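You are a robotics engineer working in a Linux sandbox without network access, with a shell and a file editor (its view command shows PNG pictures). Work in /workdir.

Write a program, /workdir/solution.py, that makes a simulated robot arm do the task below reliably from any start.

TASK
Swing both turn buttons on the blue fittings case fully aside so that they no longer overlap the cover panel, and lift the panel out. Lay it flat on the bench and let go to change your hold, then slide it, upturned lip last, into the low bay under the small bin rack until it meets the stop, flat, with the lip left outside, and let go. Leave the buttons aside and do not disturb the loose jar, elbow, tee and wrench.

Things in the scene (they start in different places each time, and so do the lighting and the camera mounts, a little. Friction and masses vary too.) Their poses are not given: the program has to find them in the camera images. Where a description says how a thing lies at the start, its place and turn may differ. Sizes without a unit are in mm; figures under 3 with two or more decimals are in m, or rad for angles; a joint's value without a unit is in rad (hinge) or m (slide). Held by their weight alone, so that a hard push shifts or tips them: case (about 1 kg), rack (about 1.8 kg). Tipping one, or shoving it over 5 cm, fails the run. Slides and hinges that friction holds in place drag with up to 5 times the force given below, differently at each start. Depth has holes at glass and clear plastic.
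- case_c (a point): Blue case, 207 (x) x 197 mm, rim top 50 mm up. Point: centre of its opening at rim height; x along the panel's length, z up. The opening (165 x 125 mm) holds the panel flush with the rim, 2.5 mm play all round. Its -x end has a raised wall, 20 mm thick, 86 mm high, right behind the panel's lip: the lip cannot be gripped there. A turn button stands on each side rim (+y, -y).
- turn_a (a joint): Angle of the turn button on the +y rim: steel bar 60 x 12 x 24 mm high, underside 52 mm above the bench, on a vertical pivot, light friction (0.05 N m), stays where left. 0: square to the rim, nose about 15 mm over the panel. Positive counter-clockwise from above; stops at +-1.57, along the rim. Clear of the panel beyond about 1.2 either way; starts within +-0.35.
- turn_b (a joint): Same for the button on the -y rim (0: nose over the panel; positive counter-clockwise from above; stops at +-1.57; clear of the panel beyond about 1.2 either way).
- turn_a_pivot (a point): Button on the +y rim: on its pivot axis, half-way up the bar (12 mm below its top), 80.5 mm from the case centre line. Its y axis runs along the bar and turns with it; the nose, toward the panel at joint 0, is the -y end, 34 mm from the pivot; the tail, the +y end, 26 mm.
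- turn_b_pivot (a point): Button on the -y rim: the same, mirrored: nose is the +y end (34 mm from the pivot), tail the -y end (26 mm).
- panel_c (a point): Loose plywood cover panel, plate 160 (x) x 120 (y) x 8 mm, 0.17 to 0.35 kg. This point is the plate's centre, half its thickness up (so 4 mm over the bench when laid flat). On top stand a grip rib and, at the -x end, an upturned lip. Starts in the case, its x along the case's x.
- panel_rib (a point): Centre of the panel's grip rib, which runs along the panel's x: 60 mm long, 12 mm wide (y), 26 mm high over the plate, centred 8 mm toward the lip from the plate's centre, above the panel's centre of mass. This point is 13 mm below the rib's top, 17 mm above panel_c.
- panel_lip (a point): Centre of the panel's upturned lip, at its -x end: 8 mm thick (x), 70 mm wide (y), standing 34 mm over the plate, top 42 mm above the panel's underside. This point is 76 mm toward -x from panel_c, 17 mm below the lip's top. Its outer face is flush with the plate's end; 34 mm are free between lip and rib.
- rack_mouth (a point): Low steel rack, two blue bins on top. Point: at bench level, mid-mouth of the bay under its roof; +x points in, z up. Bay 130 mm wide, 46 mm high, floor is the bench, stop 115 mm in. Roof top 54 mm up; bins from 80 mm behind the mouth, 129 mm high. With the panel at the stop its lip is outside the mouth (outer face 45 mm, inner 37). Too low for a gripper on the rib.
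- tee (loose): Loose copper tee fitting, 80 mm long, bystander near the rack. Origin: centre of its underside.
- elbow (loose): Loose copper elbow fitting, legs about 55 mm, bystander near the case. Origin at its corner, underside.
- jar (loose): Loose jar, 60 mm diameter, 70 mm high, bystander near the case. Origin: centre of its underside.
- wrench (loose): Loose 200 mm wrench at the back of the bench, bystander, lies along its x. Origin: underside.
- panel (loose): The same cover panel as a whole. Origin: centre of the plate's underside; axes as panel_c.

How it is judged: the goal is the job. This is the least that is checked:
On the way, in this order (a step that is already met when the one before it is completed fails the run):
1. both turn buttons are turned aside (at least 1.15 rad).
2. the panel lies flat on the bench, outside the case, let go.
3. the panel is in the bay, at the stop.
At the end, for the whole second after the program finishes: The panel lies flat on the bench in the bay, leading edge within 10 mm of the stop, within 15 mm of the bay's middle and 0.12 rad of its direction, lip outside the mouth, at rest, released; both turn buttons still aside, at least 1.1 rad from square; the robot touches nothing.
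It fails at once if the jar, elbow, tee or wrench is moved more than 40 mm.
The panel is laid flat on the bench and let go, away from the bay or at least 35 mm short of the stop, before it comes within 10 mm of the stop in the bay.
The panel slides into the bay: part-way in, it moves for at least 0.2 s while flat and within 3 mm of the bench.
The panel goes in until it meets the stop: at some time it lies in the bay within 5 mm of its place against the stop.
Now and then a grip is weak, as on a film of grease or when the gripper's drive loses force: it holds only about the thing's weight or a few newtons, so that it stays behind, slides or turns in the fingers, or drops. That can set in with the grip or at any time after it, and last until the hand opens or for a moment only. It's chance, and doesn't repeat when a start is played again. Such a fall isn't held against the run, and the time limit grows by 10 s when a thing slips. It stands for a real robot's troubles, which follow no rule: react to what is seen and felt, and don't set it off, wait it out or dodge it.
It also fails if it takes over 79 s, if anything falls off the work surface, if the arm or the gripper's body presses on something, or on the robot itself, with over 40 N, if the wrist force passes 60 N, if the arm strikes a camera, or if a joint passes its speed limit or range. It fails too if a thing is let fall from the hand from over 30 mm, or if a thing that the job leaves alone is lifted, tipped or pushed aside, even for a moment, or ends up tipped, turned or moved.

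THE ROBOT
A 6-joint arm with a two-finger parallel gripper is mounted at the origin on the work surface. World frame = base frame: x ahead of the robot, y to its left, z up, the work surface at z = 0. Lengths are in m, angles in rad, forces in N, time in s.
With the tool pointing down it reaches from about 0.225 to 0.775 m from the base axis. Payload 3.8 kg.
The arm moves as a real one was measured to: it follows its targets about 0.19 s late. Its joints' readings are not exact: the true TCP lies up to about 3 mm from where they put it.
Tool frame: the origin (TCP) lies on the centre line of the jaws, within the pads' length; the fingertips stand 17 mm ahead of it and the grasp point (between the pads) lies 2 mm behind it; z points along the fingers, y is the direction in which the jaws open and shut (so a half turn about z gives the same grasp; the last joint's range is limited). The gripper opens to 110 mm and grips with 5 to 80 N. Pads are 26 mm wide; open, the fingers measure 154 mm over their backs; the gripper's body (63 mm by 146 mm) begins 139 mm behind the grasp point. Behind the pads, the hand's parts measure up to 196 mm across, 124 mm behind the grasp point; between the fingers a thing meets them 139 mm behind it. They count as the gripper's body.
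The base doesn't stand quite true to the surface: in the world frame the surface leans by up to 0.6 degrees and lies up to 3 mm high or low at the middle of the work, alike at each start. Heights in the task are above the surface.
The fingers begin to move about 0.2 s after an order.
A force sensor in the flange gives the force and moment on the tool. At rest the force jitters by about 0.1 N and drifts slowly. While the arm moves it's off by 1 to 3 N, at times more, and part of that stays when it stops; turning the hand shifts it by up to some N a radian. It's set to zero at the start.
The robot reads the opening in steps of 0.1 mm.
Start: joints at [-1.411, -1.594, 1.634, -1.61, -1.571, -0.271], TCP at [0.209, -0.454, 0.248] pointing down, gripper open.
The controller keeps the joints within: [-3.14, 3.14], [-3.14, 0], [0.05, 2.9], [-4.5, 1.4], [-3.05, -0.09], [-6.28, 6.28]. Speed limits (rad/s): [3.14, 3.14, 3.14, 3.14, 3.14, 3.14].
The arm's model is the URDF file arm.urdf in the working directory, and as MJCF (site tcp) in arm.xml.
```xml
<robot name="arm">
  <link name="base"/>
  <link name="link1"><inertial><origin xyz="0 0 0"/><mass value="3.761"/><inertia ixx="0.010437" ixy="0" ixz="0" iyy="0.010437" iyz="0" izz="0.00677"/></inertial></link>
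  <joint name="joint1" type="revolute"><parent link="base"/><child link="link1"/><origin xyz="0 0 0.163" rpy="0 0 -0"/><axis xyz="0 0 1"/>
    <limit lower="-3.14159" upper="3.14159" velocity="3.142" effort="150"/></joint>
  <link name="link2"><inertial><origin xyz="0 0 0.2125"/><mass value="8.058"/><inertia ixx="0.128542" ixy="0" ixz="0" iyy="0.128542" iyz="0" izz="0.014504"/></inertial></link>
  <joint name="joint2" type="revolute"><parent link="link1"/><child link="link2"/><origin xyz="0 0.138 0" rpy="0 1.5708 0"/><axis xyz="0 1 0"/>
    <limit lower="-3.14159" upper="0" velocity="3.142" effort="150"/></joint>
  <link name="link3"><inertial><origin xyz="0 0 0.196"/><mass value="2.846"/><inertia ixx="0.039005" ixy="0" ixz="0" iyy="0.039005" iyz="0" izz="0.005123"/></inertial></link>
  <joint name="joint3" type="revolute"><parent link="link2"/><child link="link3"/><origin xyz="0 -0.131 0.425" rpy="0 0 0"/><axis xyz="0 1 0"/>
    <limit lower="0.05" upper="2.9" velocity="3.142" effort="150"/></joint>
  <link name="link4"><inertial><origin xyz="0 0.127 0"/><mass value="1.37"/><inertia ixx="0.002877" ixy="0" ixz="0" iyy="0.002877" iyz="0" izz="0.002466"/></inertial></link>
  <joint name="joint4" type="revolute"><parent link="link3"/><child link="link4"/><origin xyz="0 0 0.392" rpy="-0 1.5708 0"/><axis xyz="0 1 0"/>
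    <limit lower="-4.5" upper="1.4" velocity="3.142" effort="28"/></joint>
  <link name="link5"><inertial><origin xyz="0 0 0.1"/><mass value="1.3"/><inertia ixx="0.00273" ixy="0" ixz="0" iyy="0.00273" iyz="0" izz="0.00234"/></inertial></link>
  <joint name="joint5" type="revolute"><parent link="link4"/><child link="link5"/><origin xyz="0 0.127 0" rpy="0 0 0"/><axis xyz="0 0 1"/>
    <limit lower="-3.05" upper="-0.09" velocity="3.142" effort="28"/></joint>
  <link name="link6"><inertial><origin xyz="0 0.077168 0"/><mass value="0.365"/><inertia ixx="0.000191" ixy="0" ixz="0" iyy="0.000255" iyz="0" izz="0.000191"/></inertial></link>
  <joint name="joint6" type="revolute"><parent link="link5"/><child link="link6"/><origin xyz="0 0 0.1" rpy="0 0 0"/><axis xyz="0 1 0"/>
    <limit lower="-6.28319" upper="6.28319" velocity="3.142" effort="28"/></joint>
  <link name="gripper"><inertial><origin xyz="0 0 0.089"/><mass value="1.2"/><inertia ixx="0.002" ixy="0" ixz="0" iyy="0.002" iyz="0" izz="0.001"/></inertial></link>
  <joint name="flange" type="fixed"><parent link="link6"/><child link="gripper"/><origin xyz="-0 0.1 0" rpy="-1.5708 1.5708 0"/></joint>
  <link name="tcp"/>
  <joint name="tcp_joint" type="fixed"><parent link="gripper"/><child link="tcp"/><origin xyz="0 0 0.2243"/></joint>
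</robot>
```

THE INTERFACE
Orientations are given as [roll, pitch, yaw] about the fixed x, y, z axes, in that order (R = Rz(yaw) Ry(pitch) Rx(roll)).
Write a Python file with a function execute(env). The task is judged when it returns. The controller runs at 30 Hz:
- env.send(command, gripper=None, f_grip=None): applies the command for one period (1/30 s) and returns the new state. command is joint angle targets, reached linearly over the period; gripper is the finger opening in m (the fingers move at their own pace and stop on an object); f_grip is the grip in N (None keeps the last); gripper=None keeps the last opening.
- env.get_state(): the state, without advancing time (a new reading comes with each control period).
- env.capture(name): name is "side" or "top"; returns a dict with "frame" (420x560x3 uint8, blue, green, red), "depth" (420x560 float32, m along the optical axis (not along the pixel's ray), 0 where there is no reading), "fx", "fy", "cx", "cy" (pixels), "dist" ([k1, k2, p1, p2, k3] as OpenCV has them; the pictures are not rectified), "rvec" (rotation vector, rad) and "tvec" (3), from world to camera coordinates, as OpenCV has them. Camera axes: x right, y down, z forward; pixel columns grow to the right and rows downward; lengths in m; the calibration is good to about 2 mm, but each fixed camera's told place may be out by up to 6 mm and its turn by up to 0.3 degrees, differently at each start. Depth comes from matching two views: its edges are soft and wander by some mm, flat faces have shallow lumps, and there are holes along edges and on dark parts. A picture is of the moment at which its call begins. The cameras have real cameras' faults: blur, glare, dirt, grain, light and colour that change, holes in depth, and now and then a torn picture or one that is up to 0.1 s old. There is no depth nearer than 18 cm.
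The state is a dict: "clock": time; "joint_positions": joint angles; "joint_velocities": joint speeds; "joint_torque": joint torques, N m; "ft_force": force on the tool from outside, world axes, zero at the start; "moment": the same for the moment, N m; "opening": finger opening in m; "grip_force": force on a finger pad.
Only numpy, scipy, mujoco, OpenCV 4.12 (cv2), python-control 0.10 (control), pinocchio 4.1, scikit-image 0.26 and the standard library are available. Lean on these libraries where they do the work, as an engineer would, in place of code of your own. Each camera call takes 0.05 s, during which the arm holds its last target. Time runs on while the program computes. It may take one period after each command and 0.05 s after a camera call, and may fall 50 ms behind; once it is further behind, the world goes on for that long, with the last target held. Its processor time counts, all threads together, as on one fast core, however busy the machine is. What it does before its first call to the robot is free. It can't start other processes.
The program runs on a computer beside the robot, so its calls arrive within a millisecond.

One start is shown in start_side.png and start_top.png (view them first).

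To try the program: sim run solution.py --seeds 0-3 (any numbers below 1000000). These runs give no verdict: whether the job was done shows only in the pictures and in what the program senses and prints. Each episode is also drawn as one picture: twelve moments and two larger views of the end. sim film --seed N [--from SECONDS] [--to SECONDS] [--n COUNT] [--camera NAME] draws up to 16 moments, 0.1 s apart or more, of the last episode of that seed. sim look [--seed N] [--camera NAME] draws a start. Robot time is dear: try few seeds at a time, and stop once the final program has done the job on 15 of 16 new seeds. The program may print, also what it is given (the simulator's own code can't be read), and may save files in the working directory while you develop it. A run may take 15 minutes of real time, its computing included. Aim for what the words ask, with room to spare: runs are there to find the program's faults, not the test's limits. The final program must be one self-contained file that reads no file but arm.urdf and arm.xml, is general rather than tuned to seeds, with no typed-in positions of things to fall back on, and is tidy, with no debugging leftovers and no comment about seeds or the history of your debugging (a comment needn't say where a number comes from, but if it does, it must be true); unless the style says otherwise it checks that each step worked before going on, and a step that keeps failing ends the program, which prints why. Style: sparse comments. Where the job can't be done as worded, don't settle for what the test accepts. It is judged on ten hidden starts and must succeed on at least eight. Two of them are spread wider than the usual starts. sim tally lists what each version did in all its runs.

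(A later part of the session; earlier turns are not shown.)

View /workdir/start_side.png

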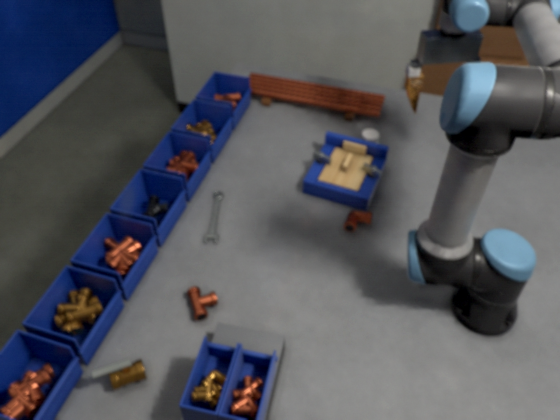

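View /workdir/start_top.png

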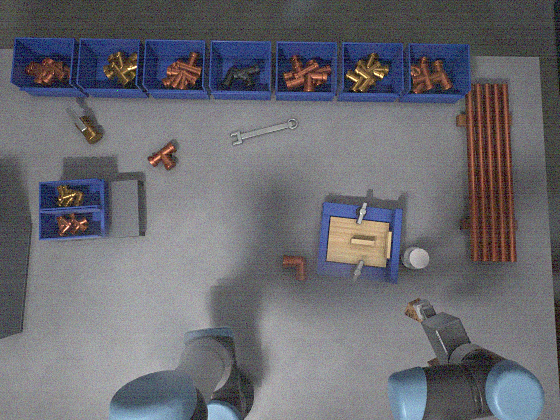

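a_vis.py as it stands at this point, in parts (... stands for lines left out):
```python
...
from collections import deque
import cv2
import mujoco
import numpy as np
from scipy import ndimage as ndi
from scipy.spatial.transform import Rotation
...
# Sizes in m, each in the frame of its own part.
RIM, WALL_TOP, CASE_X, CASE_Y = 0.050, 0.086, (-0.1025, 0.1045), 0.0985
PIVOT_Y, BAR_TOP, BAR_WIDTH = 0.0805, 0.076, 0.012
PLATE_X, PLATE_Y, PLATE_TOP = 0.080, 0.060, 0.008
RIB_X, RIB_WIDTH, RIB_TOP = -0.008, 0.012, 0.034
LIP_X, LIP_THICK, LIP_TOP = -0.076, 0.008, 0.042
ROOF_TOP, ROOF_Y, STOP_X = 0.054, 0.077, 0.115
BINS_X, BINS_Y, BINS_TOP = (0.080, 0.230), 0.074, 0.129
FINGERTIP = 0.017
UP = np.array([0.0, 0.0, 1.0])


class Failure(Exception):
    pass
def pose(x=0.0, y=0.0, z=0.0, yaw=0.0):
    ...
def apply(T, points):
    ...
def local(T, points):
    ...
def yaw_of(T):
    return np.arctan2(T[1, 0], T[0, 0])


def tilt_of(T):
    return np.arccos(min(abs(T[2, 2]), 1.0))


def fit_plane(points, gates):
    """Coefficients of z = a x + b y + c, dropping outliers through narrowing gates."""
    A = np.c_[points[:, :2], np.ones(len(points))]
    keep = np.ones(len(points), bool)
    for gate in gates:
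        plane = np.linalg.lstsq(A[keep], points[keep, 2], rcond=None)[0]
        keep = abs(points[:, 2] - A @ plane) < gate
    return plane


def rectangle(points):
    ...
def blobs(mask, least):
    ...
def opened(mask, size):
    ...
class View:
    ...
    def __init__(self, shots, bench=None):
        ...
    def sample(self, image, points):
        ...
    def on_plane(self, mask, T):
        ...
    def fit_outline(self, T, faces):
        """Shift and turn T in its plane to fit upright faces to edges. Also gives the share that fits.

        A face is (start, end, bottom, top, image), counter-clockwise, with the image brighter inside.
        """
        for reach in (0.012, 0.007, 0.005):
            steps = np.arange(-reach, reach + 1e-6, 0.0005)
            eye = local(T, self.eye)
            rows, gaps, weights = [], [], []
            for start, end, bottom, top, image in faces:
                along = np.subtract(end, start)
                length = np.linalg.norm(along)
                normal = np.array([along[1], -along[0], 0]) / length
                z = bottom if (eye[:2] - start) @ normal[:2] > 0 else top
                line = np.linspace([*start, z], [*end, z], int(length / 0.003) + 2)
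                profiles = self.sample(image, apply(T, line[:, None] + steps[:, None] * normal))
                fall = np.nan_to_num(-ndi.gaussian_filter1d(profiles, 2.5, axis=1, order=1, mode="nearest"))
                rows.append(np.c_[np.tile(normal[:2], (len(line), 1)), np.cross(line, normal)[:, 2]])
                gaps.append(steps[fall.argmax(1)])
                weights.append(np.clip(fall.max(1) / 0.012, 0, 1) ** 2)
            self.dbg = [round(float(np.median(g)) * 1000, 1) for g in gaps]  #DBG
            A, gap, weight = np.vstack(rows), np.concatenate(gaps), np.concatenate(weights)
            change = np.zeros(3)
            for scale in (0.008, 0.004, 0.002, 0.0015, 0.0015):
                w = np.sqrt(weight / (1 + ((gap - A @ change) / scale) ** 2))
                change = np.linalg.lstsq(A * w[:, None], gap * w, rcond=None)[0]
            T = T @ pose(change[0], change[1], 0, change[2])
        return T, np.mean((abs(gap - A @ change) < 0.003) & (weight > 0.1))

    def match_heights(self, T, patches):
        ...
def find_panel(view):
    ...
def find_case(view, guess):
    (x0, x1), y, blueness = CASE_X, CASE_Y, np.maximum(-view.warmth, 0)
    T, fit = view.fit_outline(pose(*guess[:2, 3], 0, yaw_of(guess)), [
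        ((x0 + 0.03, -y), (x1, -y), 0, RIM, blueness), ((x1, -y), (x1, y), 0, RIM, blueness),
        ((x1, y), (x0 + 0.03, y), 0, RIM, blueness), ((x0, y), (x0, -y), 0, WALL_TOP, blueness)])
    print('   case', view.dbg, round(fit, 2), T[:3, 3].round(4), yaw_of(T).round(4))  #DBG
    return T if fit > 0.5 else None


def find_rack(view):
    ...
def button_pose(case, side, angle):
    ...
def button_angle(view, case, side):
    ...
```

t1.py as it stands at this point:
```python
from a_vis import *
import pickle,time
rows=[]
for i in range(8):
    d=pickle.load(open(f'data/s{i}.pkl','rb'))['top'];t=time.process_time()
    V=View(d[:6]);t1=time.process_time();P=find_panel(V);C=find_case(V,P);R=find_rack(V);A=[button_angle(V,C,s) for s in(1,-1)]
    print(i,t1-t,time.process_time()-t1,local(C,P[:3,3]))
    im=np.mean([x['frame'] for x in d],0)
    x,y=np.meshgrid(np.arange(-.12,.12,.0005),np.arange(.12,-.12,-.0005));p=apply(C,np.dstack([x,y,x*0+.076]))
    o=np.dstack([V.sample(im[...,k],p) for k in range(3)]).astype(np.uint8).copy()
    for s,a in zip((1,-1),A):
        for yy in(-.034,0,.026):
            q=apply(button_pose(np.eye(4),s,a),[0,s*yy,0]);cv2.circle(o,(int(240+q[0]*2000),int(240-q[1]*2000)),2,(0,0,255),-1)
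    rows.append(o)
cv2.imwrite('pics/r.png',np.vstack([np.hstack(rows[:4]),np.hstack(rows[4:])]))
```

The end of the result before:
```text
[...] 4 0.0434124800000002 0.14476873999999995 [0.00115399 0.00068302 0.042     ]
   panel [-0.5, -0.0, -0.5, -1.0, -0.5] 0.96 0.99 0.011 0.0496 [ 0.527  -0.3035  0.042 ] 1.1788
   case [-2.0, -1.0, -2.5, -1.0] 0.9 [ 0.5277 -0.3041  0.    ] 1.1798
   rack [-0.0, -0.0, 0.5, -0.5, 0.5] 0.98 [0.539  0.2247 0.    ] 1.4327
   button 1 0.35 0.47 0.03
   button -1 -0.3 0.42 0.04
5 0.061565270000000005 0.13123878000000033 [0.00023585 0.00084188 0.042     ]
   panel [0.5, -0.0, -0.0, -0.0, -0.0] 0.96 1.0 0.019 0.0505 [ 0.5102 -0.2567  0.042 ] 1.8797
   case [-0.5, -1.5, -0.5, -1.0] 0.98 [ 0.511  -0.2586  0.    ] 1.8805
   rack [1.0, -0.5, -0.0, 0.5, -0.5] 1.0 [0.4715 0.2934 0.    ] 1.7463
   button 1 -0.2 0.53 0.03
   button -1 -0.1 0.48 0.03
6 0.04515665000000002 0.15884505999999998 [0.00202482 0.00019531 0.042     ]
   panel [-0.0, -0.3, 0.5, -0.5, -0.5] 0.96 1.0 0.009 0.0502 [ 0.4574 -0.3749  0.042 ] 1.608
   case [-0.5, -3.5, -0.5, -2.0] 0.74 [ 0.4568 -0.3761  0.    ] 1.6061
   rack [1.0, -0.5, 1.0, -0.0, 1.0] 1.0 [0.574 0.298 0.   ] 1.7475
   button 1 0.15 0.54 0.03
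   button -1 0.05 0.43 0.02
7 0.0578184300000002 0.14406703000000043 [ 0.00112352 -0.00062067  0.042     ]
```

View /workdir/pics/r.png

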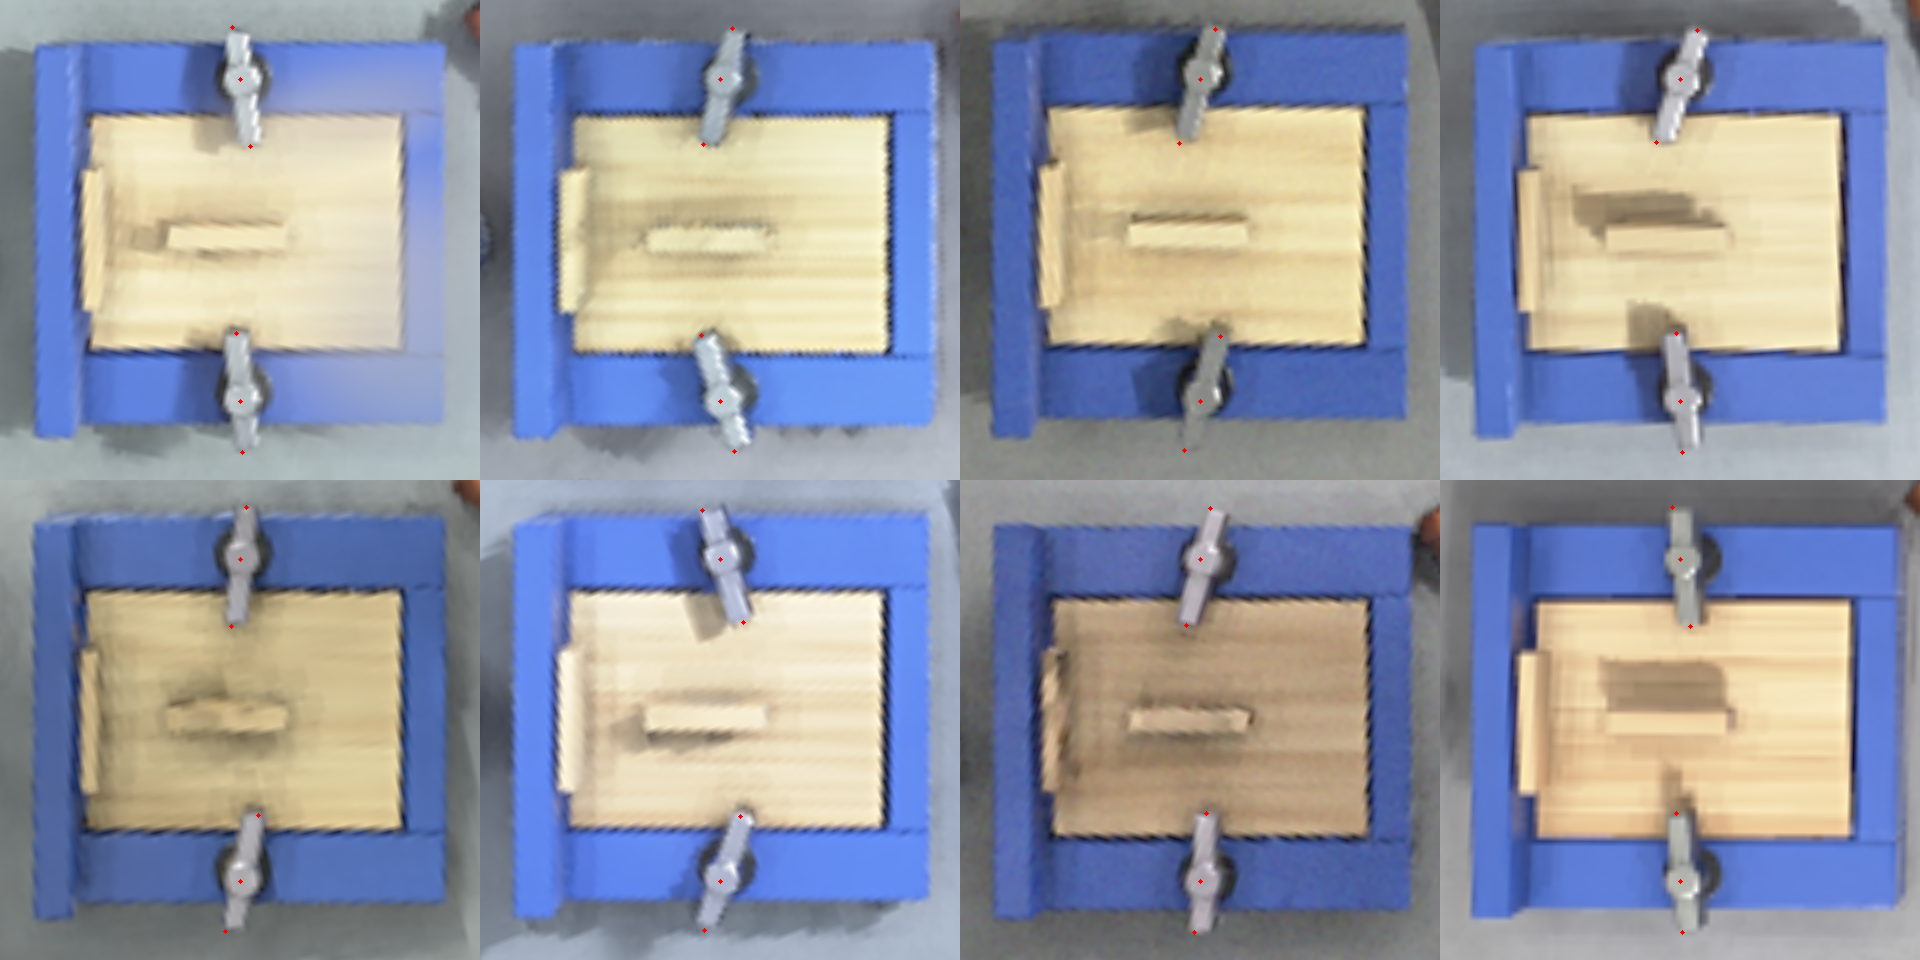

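```bash
cd /workdir; cat > b_arm.py <<'E'


class Arm:
    """Cartesian moves of the hand frame: at the TCP, z up along the fingers, jaws closing along y."""
    FLIP = np.diag([1.0, -1.0, -1.0])

    def __init__(self, env):
        self.model = mujoco.MjModel.from_xml_path("arm.xml")
        self.data = mujoco.MjData(self.model)
        self.env = env
        self.state = env.get_state()
        self.q = np.array(self.state["joint_positions"])
        self.target = self.fk(self.q)
        self.jaws, self.grip = 0.110, 40.0
        self.forces = deque([self.state["ft_force"]], maxlen=8)

    def fk(self, q):
        self.data.qpos[:] = q
        mujoco.mj_kinematics(self.model, self.data)
        T = pose(*self.data.site_xpos[0])
        T[:3, :3] = self.data.site_xmat[0].reshape(3, 3) @ self.FLIP
        return T

    def ik(self, T, q):
        jacobian = np.zeros((6, 6))
        for _ in range(40):
            now = self.fk(q)
            error = np.r_[T[:3, 3] - now[:3, 3], turn_between(now, T)]
            if abs(error).max() < 1e-5:
                return q if np.all((q > JOINT_MIN + 0.03) & (q < JOINT_MAX - 0.03)) else None
            mujoco.mj_comPos(self.model, self.data)
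            mujoco.mj_jacSite(self.model, self.data, jacobian[:3], jacobian[3:], 0)
            change = np.linalg.solve(jacobian.T @ jacobian + 1e-6 * np.eye(6), jacobian.T @ error)
            q = q + change * min(1, 0.4 / abs(change).max())
        return None

    @property
    def hand(self):
        return self.fk(self.state["joint_positions"])

    @property
    def opening(self):
        return self.state["opening"]

    def force(self, count=4):
        return np.mean(list(self.forces)[-count:], 0)

    def step(self, T=None):
        if T is not None:
            q = self.ik(T, self.q)
            if q is None or abs(q - self.q).max() > 2.8 * DT:
                raise Failure(f"the arm cannot follow the path at {T[:3, 3].round(3)}")
            self.q, self.target = q, T
        self.state = self.env.send(self.q, gripper=self.jaws, f_grip=self.grip)
        self.forces.append(self.state["ft_force"])
        LOG.append(np.r_[self.state['clock'], self.target[:3, 3], yaw_of(self.target), self.hand[:3, 3], yaw_of(self.hand), self.state['ft_force'], self.state['moment'], self.jaws, self.opening, self.state['grip_force']])  #DBG

    def wait(self, seconds):
        for _ in range(round(seconds / DT)):
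            self.step()

    def path(self, goals, speed, turn_rate):
        """Poses along straight legs, each of which starts while the one before is still slowing."""
        start = last = self.target
        legs, end, span = [], 0.0, 0.0
        for goal in goals:
            shift, turn = goal[:3, 3] - last[:3, 3], turn_between(last, goal)
            distance, angle = np.linalg.norm(shift), np.linalg.norm(turn)
            duration = max(1.6 * distance / speed, np.sqrt(5 * distance / 1.2),
                           1.6 * angle / turn_rate, np.sqrt(5 * angle / 6), 0.1)
            begin = end - 0.3 * min(span, duration)
            legs.append((begin, duration, shift, turn))
            last, end, span = goal, begin + duration, duration
        for t in np.arange(DT, end + DT, DT):
            T = start.copy()
            for begin, duration, shift, turn in legs:
                share = (1 - np.cos(np.pi * np.clip((t - begin) / duration, 0, 1))) / 2
                T[:3, 3] += share * shift
                T[:3, :3] = Rotation.from_rotvec(share * turn).as_matrix() @ T[:3, :3]
            yield T

    def move(self, *goals, speed=0.55, turn_rate=1.8, settle=0.25):
        for T in self.path(goals, speed, turn_rate):
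            self.step(T)
        self.wait(settle)

    def nearest(self, T):
        """T, or the same grasp half a turn round, whichever the wrist reaches sooner."""
        def cost(option):
            turn = turn_between(self.target, option)[2]
            return abs(turn) + 10 * (abs(self.q[5] - turn) > 4.0)
        return min((T, T @ pose(yaw=np.pi)), key=cost)
E
python3 - <<'E'
s=open('a_vis.py').read()
s=s.replace("UP = np","""JOINT_MIN = np.array([-3.14, -3.14, 0.05, -4.5, -3.05, -6.28])
JOINT_MAX = np.array([3.14, 0.0, 2.9, 1.4, -0.09, 6.28])
DT = 1 / 30
LOG = []  #DBG
UP = np""",1)
s=s.replace("def fit_plane","""def turn_between(A, B):
    return Rotation.from_matrix(B[:3, :3] @ A[:3, :3].T).as_rotvec()


def fit_plane""",1)
s=s.replace("(0.080, 0.230), 0.074","(0.080, 0.230), 0.075")
s=s.replace("""                z = bottom if (eye[:2] - start) @ normal[:2] > 0 else top
""","""                showing = max((eye[:2] - start) @ normal[:2], 0) / eye[2] * (top - bottom)
                z = bottom if showing else top
                trust = max(1 / (1 + (showing / 0.002) ** 2), 0.15)  # a face seen at a graze mirrors the bench
""").replace("weights.append(np.clip","weights.append(trust * np.clip")
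s=s.replace("0, RIM, blueness","RIM, RIM, blueness").replace("0, WALL_TOP, blueness","WALL_TOP, WALL_TOP, blueness")
open('a_vis.py','w').write(s)
E
cat > x1.py <<'E'

def execute(env):
    import pickle
    arm=Arm(env);S={}
    def snap(n,k=5):
        S[n]=([env.capture('top') for _ in range(k)],arm.hand,env.capture('side'));return S[n][0]
    V=View(snap('start',6));P=find_panel(V);C=find_case(V,P);print(yaw_of(arm.target))
    e=V.eye
    for i,a in enumerate((0,.8,1.57)):
        arm.move(arm.nearest(pose(e[0],e[1],.14,1.57-a)),settle=.4);snap(f'v{i}')
    T=pose(e[0]+.1,e[1],.14,0);T[:3,:3]=Rotation.from_rotvec([0,-.7,0]).as_matrix()
    arm.move(arm.nearest(T),settle=.4);snap('t')
    arm.jaws=0;arm.wait(1.5);snap('t2')
    arm.jaws=.04
    a=button_angle(V,C,1);G=arm.nearest(button_pose(C,1,a)@pose(0,0,.06+FINGERTIP,np.pi/2))
    arm.move(pose(z=.05)@G,G,settle=.6);print('close',arm.state['clock'])
    f0=arm.force()
    while arm.jaws>.006:
        arm.jaws-=.02*DT;arm.step()
    arm.wait(.5);print(arm.opening,arm.force()-f0)
    arm.jaws=0;arm.wait(.5);print(arm.opening,arm.force()-f0)
    arm.jaws=.04;arm.wait(.6)
    G2=arm.nearest(C@pose(.055,0,.058+FINGERTIP,0))
    arm.move(pose(z=.05)@G);arm.jaws=0.0;arm.move(pose(z=.05)@G2,G2,settle=.5);f0=arm.force();print('touch',arm.state['clock'])
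    for i in range(60):
        arm.step(pose(z=-.008*DT)@arm.target)
        if arm.force(1)[2]-f0[2]>3:break
    print('z',arm.hand[:3,3]-[0,0,.067]);arm.wait(.5);arm.move(pose(z=.05)@G2)
    pickle.dump((S,np.array(LOG)),open('data/x1.pkl','wb'))
E
cat a_vis.py b_arm.py x1.py > exp.py; sim run exp.py --seeds 0
cat > t2.py <<'E'
import pickle,numpy as np,cv2
np.set_printoptions(precision=2,suppress=True,linewidth=200,threshold=100000)
S,L=pickle.load(open('data/x1.pkl','rb'))
r=[[],[],[]]
for n in('v0','v1','v2','t','t2'):
    s=S[n][0];im=np.mean([x['frame'] for x in s],0).astype(np.uint8);d=np.median([x['depth'] for x in s],0)
    d=cv2.applyColorMap(np.clip((d-.7)/.55*255,0,255).astype(np.uint8),cv2.COLORMAP_TURBO)
    for k,x in enumerate((im,d)):r[k].append(cv2.resize(x[185:335,210:343],None,fx=3,fy=3,interpolation=2))
    r[2].append(cv2.resize(S[n][2]['frame'][60:210,250:383],None,fx=3,fy=3,interpolation=2))
cv2.imwrite('pics/r.png',np.vstack([np.hstack(x) for x in r]))
L[:,[1,2,3,5,6,7,15,16]]*=1000
print(L[L[:,0]>10][::2][:,[0,1,2,3,5,6,7,9,10,11,14,15,16,17]])
E
python3 t2.py; python3 -c "import matplotlib"
```

View /workdir/pics/r.png

```text
seed 0: ran (20.28 s, 0.07 s of it while the program computed)
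  peaks (forces smoothed over 0.04 s; joint_speed as a share of its limit): {'wrist_N': 16.76, 'joint_speed': 0.49}
  printed:
       panel [-0.5, -0.0, -0.5, -1.0, -1.0] 0.97 1.0 0.02 0.0488 [ 0.5336 -0.174   0.042 ] 1.7726
       case [-1.0, -1.5, -1.0, -1.5] 0.98 [ 0.5343 -0.1752  0.    ] 1.7738
    2.001624980596637
       button 1 0.125 0.39 0.05
    close 10.3833
    0.009694000000000001 [ 0.67098237 -1.65457177 -1.22415765]
    0.009694000000000001 [ 0.62729497 -1.5189203  -1.08940303]
    touch 16.55
    z [ 0.5232736  -0.12140178  0.00075769]
seed 0 drawn, picture: /workdir/pics/film_9_0.png
1 run
[[  10.02  455.46 -191.48   77.    455.43 -191.41   78.71    4.48   -9.81   -0.68   -0.05   40.     39.96    0.  ]
 [  10.08  455.46 -191.48   77.    455.44 -191.44   77.85    5.6    -8.66   -0.31   -0.04   40.     39.96    0.  ]
 [  10.15  455.46 -191.48   77.    455.45 -191.43   77.42    6.1    -8.83    0.11   -0.06   40.     39.96    0.  ]
 [  10.22  455.46 -191.48   77.    455.43 -191.47   77.2     5.76   -9.42   -0.08   -0.04   40.     39.96    0.  ]
 [  10.28  455.46 -191.48   77.    455.44 -191.49   77.11    6.32   -9.21   -0.08   -0.05   40.     39.96    0.  ]
 [  10.35  455.46 -191.48   77.    455.46 -191.48   77.06    6.     -9.6     0.03   -0.05   40.     39.96    0.  ]
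 [  10.42  455.46 -191.48   77.    455.46 -191.47   77.02    5.75   -9.51    0.39   -0.05   39.33   39.96    0.  ]
 [  10.48  455.46 -191.48   77.    455.45 -191.49   77.02    6.14   -9.32    0.11   -0.04   38.     39.96    0.  ]
 [  10.55  455.46 -191.48   77.    455.45 -191.49   77.      6.09   -9.14    0.07   -0.05   36.67   39.96    0.  ]
 [  10.62  455.46 -191.48   77.    455.46 -191.49   77.      5.83   -9.28    0.3    -0.04   35.33   39.69    0.  ]
 [  10.68  455.46 -191.48   77.    455.47 -191.47   77.      6.13   -9.17    0.12   -0.05   34.     38.51    0.  ]
 [  10.75  455.46 -191.48   77.    455.46 -191.49   77.01    5.56   -9.13    0.03   -0.06   32.67   37.34    0.  ]
 [  10.82  455.46 -191.48   77.    455.47 -191.48   77.      5.87   -9.26   -0.04   -0.05   31.33   36.02    0.  ]
 [  10.88  455.46 -191.48   77.    455.46 -191.47   76.99    5.86   -9.27    0.48   -0.05   30.     34.72    0.  ]
 [  10.95  455.46 -191.48   77.    455.45 -191.48   77.01    5.9    -9.29    0.19   -0.06   28.67   33.27    0.  ]
 [  11.02  455.46 -191.48   77.    455.44 -191.49   76.99    6.     -9.38   -0.02   -0.05   27.33   31.96    0.  ]
 [  11.08  455.46 -191.48   77.    455.44 -191.46   76.98    6.04   -9.56   -0.06   -0.05   26.     30.65    0.  ]
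 [  11.15  455.46 -191.48   77.    455.47 -191.47   77.01    5.96   -9.3    -0.21   -0.05   24.67   29.34    0.  ]
 [  11.22  455.46 -191.48   77.    455.46 -191.47   77.      5.66   -9.12   -0.43   -0.06   23.33   28.03    0.  ]
 [  11.28  455.46 -191.48   77.    455.47 -191.48   77.      6.05   -9.54   -0.06   -0.05   22.     26.59    0.  ]
 [  11.35  455.46 -191.48   77.    455.45 -191.47   77.01    5.9    -9.32    0.     -0.05   20.67   25.28    0.  ]
 [  11.42  455.46 -191.48   77.    455.45 -191.45   76.97    5.78   -9.71    0.19   -0.06   19.33   23.97    0.  ]
 [  11.48  455.46 -191.48   77.    455.45 -191.45   77.      5.82   -9.22   -0.07   -0.05   18.     22.66    0.  ]
 [  11.55  455.46 -191.48   77.    455.46 -191.48   77.01    6.21   -9.03    0.23   -0.06   16.67   21.35    0.  ]
 [  11.62  455.46 -191.48   77.    455.46 -191.48   77.      5.69   -9.33   -0.17   -0.05   15.33   20.04    0.  ]
 [  11.68  455.46 -191.48   77.    455.47 -191.47   77.01    6.04   -9.12    0.3    -0.05   14.     18.6     0.  ]
 [  11.75  455.46 -191.48   77.    455.43 -191.46   76.96    5.96   -9.59    0.15   -0.05   12.67   17.29    0.  ]
 [  11.82  455.46 -191.48   77.    455.49 -191.51   77.04    6.12   -9.54   -0.3    -0.05   11.33   15.98    0.  ]
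 [  11.88  455.46 -191.48   77.    455.47 -191.5    77.02    5.72   -9.39    0.06   -0.05   10.     14.67    0.  ]
 [  11.95  455.46 -191.48   77.    455.46 -191.46   77.      5.98   -9.43   -0.22   -0.06    8.67   13.36    0.  ]
 [  12.02  455.46 -191.48   77.    455.52 -191.65   77.08    6.52  -11.11   -1.37   -0.06    7.33   12.05    0.77]
 [  12.08  455.46 -191.48   77.    455.54 -191.64   77.05    6.31  -11.19   -0.76   -0.04    6.     10.74   12.07]
 [  12.15  455.46 -191.48   77.    455.54 -191.65   77.04    6.68  -11.22   -1.3    -0.07    6.      9.83   35.46]
 [  12.22  455.46 -191.48   77.    455.5  -191.68   77.03    6.22  -10.85   -1.27   -0.05    6.      9.69   40.  ]
 [  12.28  455.46 -191.48   77.    455.54 -191.68   77.06    6.57  -11.28   -1.28   -0.06    6.      9.69   40.  ]
 [  12.35  455.46 -191.48   77.    455.52 -191.67   77.04    6.69  -11.25   -1.34   -0.06    6.      9.69   40.  ]
 [  12.42  455.46 -191.48   77.    455.5  -191.67   77.04    6.36  -11.17   -1.56   -0.06    6.      9.69   40.  ]
 [  12.48  455.46 -191.48   77.    455.54 -191.7    77.06    6.62  -11.12   -1.02   -0.05    6.      9.69   40.  ]
 [  12.55  455.46 -191.48   77.    455.54 -191.67   77.06    6.55  -11.23   -1.05   -0.05    6.      9.69   40.  ]
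 [  12.62  455.46 -191.48   77.    455.52 -191.7    77.05    6.71  -11.18   -1.1    -0.05    0.      9.69   40.  ]
 [  12.68  455.46 -191.48   77.    455.53 -191.67   77.06    6.64  -11.02   -1.35   -0.06    0.      9.69   40.  ]
 [  12.75  455.46 -191.48   77.    455.51 -191.67   77.05    6.33  -11.2    -1.05   -0.06    0.      9.69   40.  ]
 [  12.82  455.46 -191.48   77.    455.52 -191.64   77.02    6.54  -11.15   -1.5    -0.06    0.      9.69   40.  ]
 [  12.88  455.46 -191.48   77.    455.54 -191.7    77.09    6.63  -11.02   -1.08   -0.06    0.      9.69   40.  ]
 [  12.95  455.46 -191.48   77.    455.52 -191.69   77.05    6.31  -11.05   -1.4    -0.07    0.      9.69   40.  ]
 [  13.02  455.46 -191.48   77.    455.52 -191.68   77.04    6.87  -10.92   -1.1    -0.06    0.      9.69   40.  ]
 [  13.08  455.46 -191.48   77.    455.53 -191.68   77.06    6.56  -11.07   -0.99   -0.06    0.      9.69   40.  ]
 [  13.15  455.46 -191.48   77.    455.53 -191.68   77.05    6.81  -11.18   -1.19   -0.06   40.      9.69   40.  ]
 [  13.22  455.46 -191.48   77.    455.52 -191.67   77.05    6.52  -11.11   -1.13   -0.06   40.      9.69   40.  ]
 [  13.28  455.46 -191.48   77.    455.53 -191.68   77.07    6.49  -11.34   -1.02   -0.06   40.      9.69   40.  ]
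 [  13.35  455.46 -191.48   77.    455.47 -191.5    77.      5.27   -9.44    0.21   -0.05   40.     23.97    0.  ]
 [  13.42  455.46 -191.48   77.    455.45 -191.5    77.02    5.06   -9.35    0.08   -0.04   40.     36.02    0.  ]
 [  13.48  455.46 -191.48   77.    455.46 -191.47   77.01    5.01   -9.17   -0.06   -0.05   40.     39.04    0.  ]
 [  13.55  455.46 -191.48   77.    455.46 -191.48   77.      5.11   -9.42    0.02   -0.05   40.     39.82    0.  ]
 [  13.62  455.46 -191.48   77.    455.46 -191.47   76.98    5.21   -9.26    0.18   -0.06   40.     39.96    0.  ]
 [  13.68  455.46 -191.48   77.    455.45 -191.51   77.02    5.29   -9.12    0.14   -0.03   40.     39.96    0.  ]
 [  13.75  455.46 -191.48   79.59  455.46 -191.47   77.01    4.86   -9.41    0.02   -0.04   40.     39.96    0.  ]
 [  13.82  455.46 -191.48   86.81  455.39 -191.45   77.55    5.33   -9.73   -0.69   -0.04   40.     39.96    0.  ]
 [  13.88  455.46 -191.48   97.17  455.31 -191.34   79.85    5.28   -8.77   -1.39   -0.05   40.     39.96    0.  ]
 [  13.95  455.46 -191.48  108.54  455.3  -191.38   84.98    4.12   -9.12   -0.92   -0.03   40.     39.96    0.  ]
 [  14.02  455.46 -191.48  118.55  455.41 -191.46   92.68    5.43   -9.55   -1.52   -0.05   40.     39.96    0.  ]
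 [  14.08  455.46 -191.48  125.14  455.59 -191.57  101.82    5.46   -9.28    0.6    -0.04   40.     39.96    0.  ]
 [  14.15  455.46 -191.48  127.    455.7  -191.68  110.73    5.5    -8.71   -0.01   -0.05   40.     39.96    0.  ]
 [  14.22  455.46 -191.48  127.    455.78 -191.76  117.79    5.39   -9.67    0.4    -0.05   40.     39.96    0.  ]
 [  14.28  455.46 -191.48  127.    455.75 -191.67  122.14    5.52   -9.73    0.02   -0.05   40.     39.96    0.  ]
 [  14.35  455.46 -191.48  127.    455.64 -191.64  124.53    5.98   -9.56   -0.34   -0.05   40.     39.96    0.  ]
 [  14.42  455.46 -191.48  127.    455.59 -191.55  125.73    5.98   -9.59   -0.01   -0.05   40.     39.96    0.  ]
 [  14.48  455.91 -191.01  126.99  455.51 -191.51  126.36    5.69   -9.99   -0.38   -0.05    0.     39.96    0.  ]
 [  14.55  457.24 -189.63  126.95  455.59 -191.41  126.7     5.06  -10.07   -0.53   -0.04    0.     39.96    0.  ]
 [  14.62  459.43 -187.37  126.88  456.05 -190.97  126.86    5.49  -10.2    -0.66   -0.05    0.     39.96    0.  ]
 [  14.68  462.41 -184.29  126.79  457.01 -189.87  126.86    4.87   -9.06   -1.08   -0.04    0.     25.81    0.  ]
 [  14.75  466.1  -180.47  126.69  458.71 -188.16  126.88    5.22   -9.87   -0.73   -0.05    0.      7.07    0.  ]
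 [  14.82  470.4  -176.01  126.56  461.16 -185.67  126.85    5.03   -9.13   -0.44   -0.05    0.      1.7     0.  ]
 [  14.88  475.21 -171.04  126.42  464.27 -182.43  126.74    5.59   -9.2    -1.15   -0.05    0.      0.52    0.  ]
 [  14.95  480.4  -165.68  126.26  468.06 -178.55  126.6     4.85   -7.96   -0.42   -0.04    0.      0.39    0.  ]
 [  15.02  485.82 -160.07  126.1   472.38 -174.1   126.48    5.36   -7.89   -1.11   -0.02    0.      0.39    0.  ]
 [  15.08  491.33 -154.36  125.94  477.17 -169.19  126.39    4.9    -5.     -0.37   -0.03    0.      0.39    0.  ]
 [  15.15  496.79 -148.71  125.78  482.27 -163.97  126.27    4.46   -5.18   -0.63   -0.      0.      0.39    0.  ]
 [  15.22  502.05 -143.27  125.62  487.53 -158.52  126.09    5.32   -4.45   -1.28   -0.01    0.      0.39    0.  ]
 [  15.28  506.98 -138.17  125.48  492.89 -153.04  125.97    5.33   -3.77   -0.52   -0.01    0.      0.39    0.  ]
 [  15.35  511.44 -133.56  125.35  498.12 -147.59  125.78    4.63   -3.68   -1.09    0.01    0.      0.39    0.  ]
 [  15.42  515.31 -129.55  125.23  503.11 -142.4   125.64    3.35   -2.61    0.84    0.      0.      0.39    0.  ]
 [  15.48  518.5  -126.26  125.14  507.74 -137.61  125.49    2.64   -1.59    0.51    0.02    0.      0.39    0.  ]
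 [  15.55  520.91 -123.76  125.07  511.88 -133.26  125.36    2.7    -2.07   -1.07    0.01    0.      0.39    0.  ]
 [  15.62  522.48 -122.13  123.45  515.41 -129.54  125.25    4.38   -1.23    0.51    0.01    0.      0.39    0.  ]
 [  15.68  523.18 -121.41  117.14  518.32 -126.6   124.89    3.26   -0.16    0.38    0.      0.      0.39    0.  ]
 [  15.75  523.21 -121.37  107.31  520.53 -124.46  123.      2.3    -0.68    0.46    0.      0.      0.39    0.  ]
 [  15.82  523.21 -121.37   95.96  521.9  -123.07  118.34    1.41   -0.42    1.08    0.01    0.      0.39    0.  ]
 [  15.88  523.21 -121.37   85.45  522.73 -122.36  111.18    2.03    0.09    0.51    0.      0.      0.39    0.  ]
 [  15.95  523.21 -121.37   77.95  523.11 -121.94  102.18    1.31   -0.14    0.26    0.01    0.      0.39    0.  ]
 [  16.02  523.21 -121.37   75.01  523.2  -121.66   93.01    1.27   -0.71   -0.84    0.01    0.      0.39    0.  ]
 [  16.08  523.21 -121.37   75.    523.14 -121.51   85.45    1.94   -0.1    -1.23   -0.      0.      0.39    0.  ]
 [  16.15  523.21 -121.37   75.    523.08 -121.4    80.56    1.49   -0.54   -1.65   -0.      0.      0.39    0.  ]
 [  16.22  523.21 -121.37   75.    523.17 -121.41   77.92    1.16   -0.3     0.09   -0.01    0.      0.39    0.  ]
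 [  16.28  523.21 -121.37   75.    523.13 -121.35   76.44    0.67   -0.01   -0.33   -0.      0.      0.39    0.  ]
 [  16.35  523.21 -121.37   75.    523.18 -121.36   75.75    0.38   -0.48    0.45    0.      0.      0.39    0.  ]
 [  16.42  523.21 -121.37   75.    523.18 -121.35   75.37    0.73   -0.76   -0.09    0.      0.      0.39    0.  ]
 [  16.48  523.21 -121.37   75.    523.2  -121.37   75.19    1.35   -0.45   -0.18    0.      0.      0.39    0.  ]
 [  16.55  523.21 -121.37   75.    523.23 -121.37   75.1     1.18    0.2    -0.05    0.      0.      0.39    0.  ]
 [  16.62  523.21 -121.37   74.47  523.21 -121.38   75.04    1.27   -0.23    0.1     0.      0.      0.39    0.  ]
 [  16.68  523.21 -121.37   73.93  523.2  -121.38   74.88    0.94    0.04   -0.44    0.01    0.      0.39    0.  ]
 [  16.75  523.21 -121.37   73.4   523.26 -121.39   74.62    0.86    0.32   -0.29   -0.      0.      0.39    0.  ]
 [  16.82  523.21 -121.37   72.87  523.23 -121.37   74.2     1.54   -0.14   -0.75   -0.      0.      0.39    0.  ]
 [  16.88  523.21 -121.37   72.33  523.23 -121.39   73.75    2.02   -0.59    0.1     0.      0.      0.39    0.  ]
 [  16.95  523.21 -121.37   71.8   523.19 -121.38   73.2     1.59   -1.04   -0.46    0.01    0.      0.39    0.  ]
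 [  17.02  523.21 -121.37   71.27  523.22 -121.37   72.72    1.56   -0.64   -0.04    0.01    0.      0.39    0.  ]
 [  17.08  523.21 -121.37   70.73  523.2  -121.39   72.18    1.58   -0.22    0.92    0.01    0.      0.39    0.  ]
 [  17.15  523.21 -121.37   70.2   523.22 -121.38   71.66    0.88   -0.55    0.18    0.      0.      0.39    0.  ]
 [  17.22  523.21 -121.37   69.67  523.23 -121.36   71.14    1.31   -0.3    -0.16    0.01    0.      0.39    0.  ]
 [  17.28  523.21 -121.37   69.13  523.23 -121.38   70.61    1.58   -0.3    -0.16    0.      0.      0.39    0.  ]
 [  17.35  523.21 -121.37   68.6   523.23 -121.35   70.08    1.54   -0.8    -0.38    0.01    0.      0.39    0.  ]
 [  17.42  523.21 -121.37   68.07  523.21 -121.38   69.51    1.26   -1.12   -0.64    0.02    0.      0.39    0.  ]
 [  17.48  523.21 -121.37   67.53  523.21 -121.37   68.99    0.92   -1.48   -0.83    0.01    0.      0.39    0.  ]
 [  17.55  523.21 -121.37   67.    523.22 -121.36   68.46    1.13   -1.14   -1.09    0.01    0.      0.39    0.  ]
 [  17.62  523.21 -121.37   66.47  523.24 -121.38   67.96    0.38   -0.76    0.91    0.01    0.      0.39    1.16]
 [  17.68  523.21 -121.37   66.2   523.32 -121.42   67.61   -1.68    0.27    5.81    0.      0.      0.39    3.45]
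 [  17.75  523.21 -121.37   66.2   523.41 -121.45   67.36   -2.93    1.38   10.09   -0.      0.      0.39    5.5 ]
 [  17.82  523.21 -121.37   66.2   523.45 -121.49   67.23   -4.08    1.82   12.88    0.      0.      0.39    6.69]
 [  17.88  523.21 -121.37   66.2   523.47 -121.51   67.17   -4.49    2.21   13.78    0.01    0.      0.39    7.29]
 [  17.95  523.21 -121.37   66.2   523.47 -121.51   67.11   -4.53    2.43   14.48   -0.01    0.      0.39    7.59]
 [  18.02  523.21 -121.37   66.2   523.49 -121.5    67.12   -4.85    2.39   14.64    0.      0.      0.39    7.74]
 [  18.08  523.21 -121.37   66.2   523.51 -121.52   67.12   -4.42    2.32   14.79   -0.      0.      0.39    7.81]
 [  18.15  523.21 -121.37   66.2   523.5  -121.54   67.12   -4.31    2.32   15.27   -0.01    0.      0.39    7.85]
 [  18.22  523.21 -121.37   68.79  523.49 -121.49   67.11   -4.38    2.2    14.93   -0.01    0.      0.39    7.75]
 [  18.28  523.21 -121.37   76.11  523.4  -121.45   67.52   -1.28    1.17    7.23    0.      0.      0.39    4.29]
 [  18.35  523.21 -121.37   86.87  523.13 -121.34   69.4     1.17   -0.72   -1.88   -0.      0.      0.39    0.  ]
 [  18.42  523.21 -121.37   99.17  523.03 -121.28   74.36    0.62   -0.42   -1.15    0.      0.      0.39    0.  ]
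 [  18.48  523.21 -121.37  110.84  523.14 -121.33   82.36    1.41   -0.77   -1.84    0.      0.      0.39    0.  ]
 [  18.55  523.21 -121.37  119.82  523.34 -121.42   92.23    0.54    0.07   -0.65    0.      0.      0.39    0.  ]
 [  18.62  523.21 -121.37  124.53  523.47 -121.52  102.43    0.2     0.44   -0.34   -0.      0.      0.39    0.  ]
 [  18.68  523.21 -121.37  125.    523.61 -121.57  111.4     0.29    0.13    0.79   -0.      0.      0.39    0.  ]
 [  18.75  523.21 -121.37  125.    523.62 -121.57  117.61    1.33   -0.52    0.28    0.      0.      0.39    0.  ]
 [  18.82  523.21 -121.37  125.    523.5  -121.49  121.17    1.08    0.26   -0.12   -0.      0.      0.39    0.  ]
 [  18.88  523.21 -121.37  125.    523.38 -121.45  123.05    2.36   -0.9    -0.15    0.01    0.      0.39    0.  ]]
```

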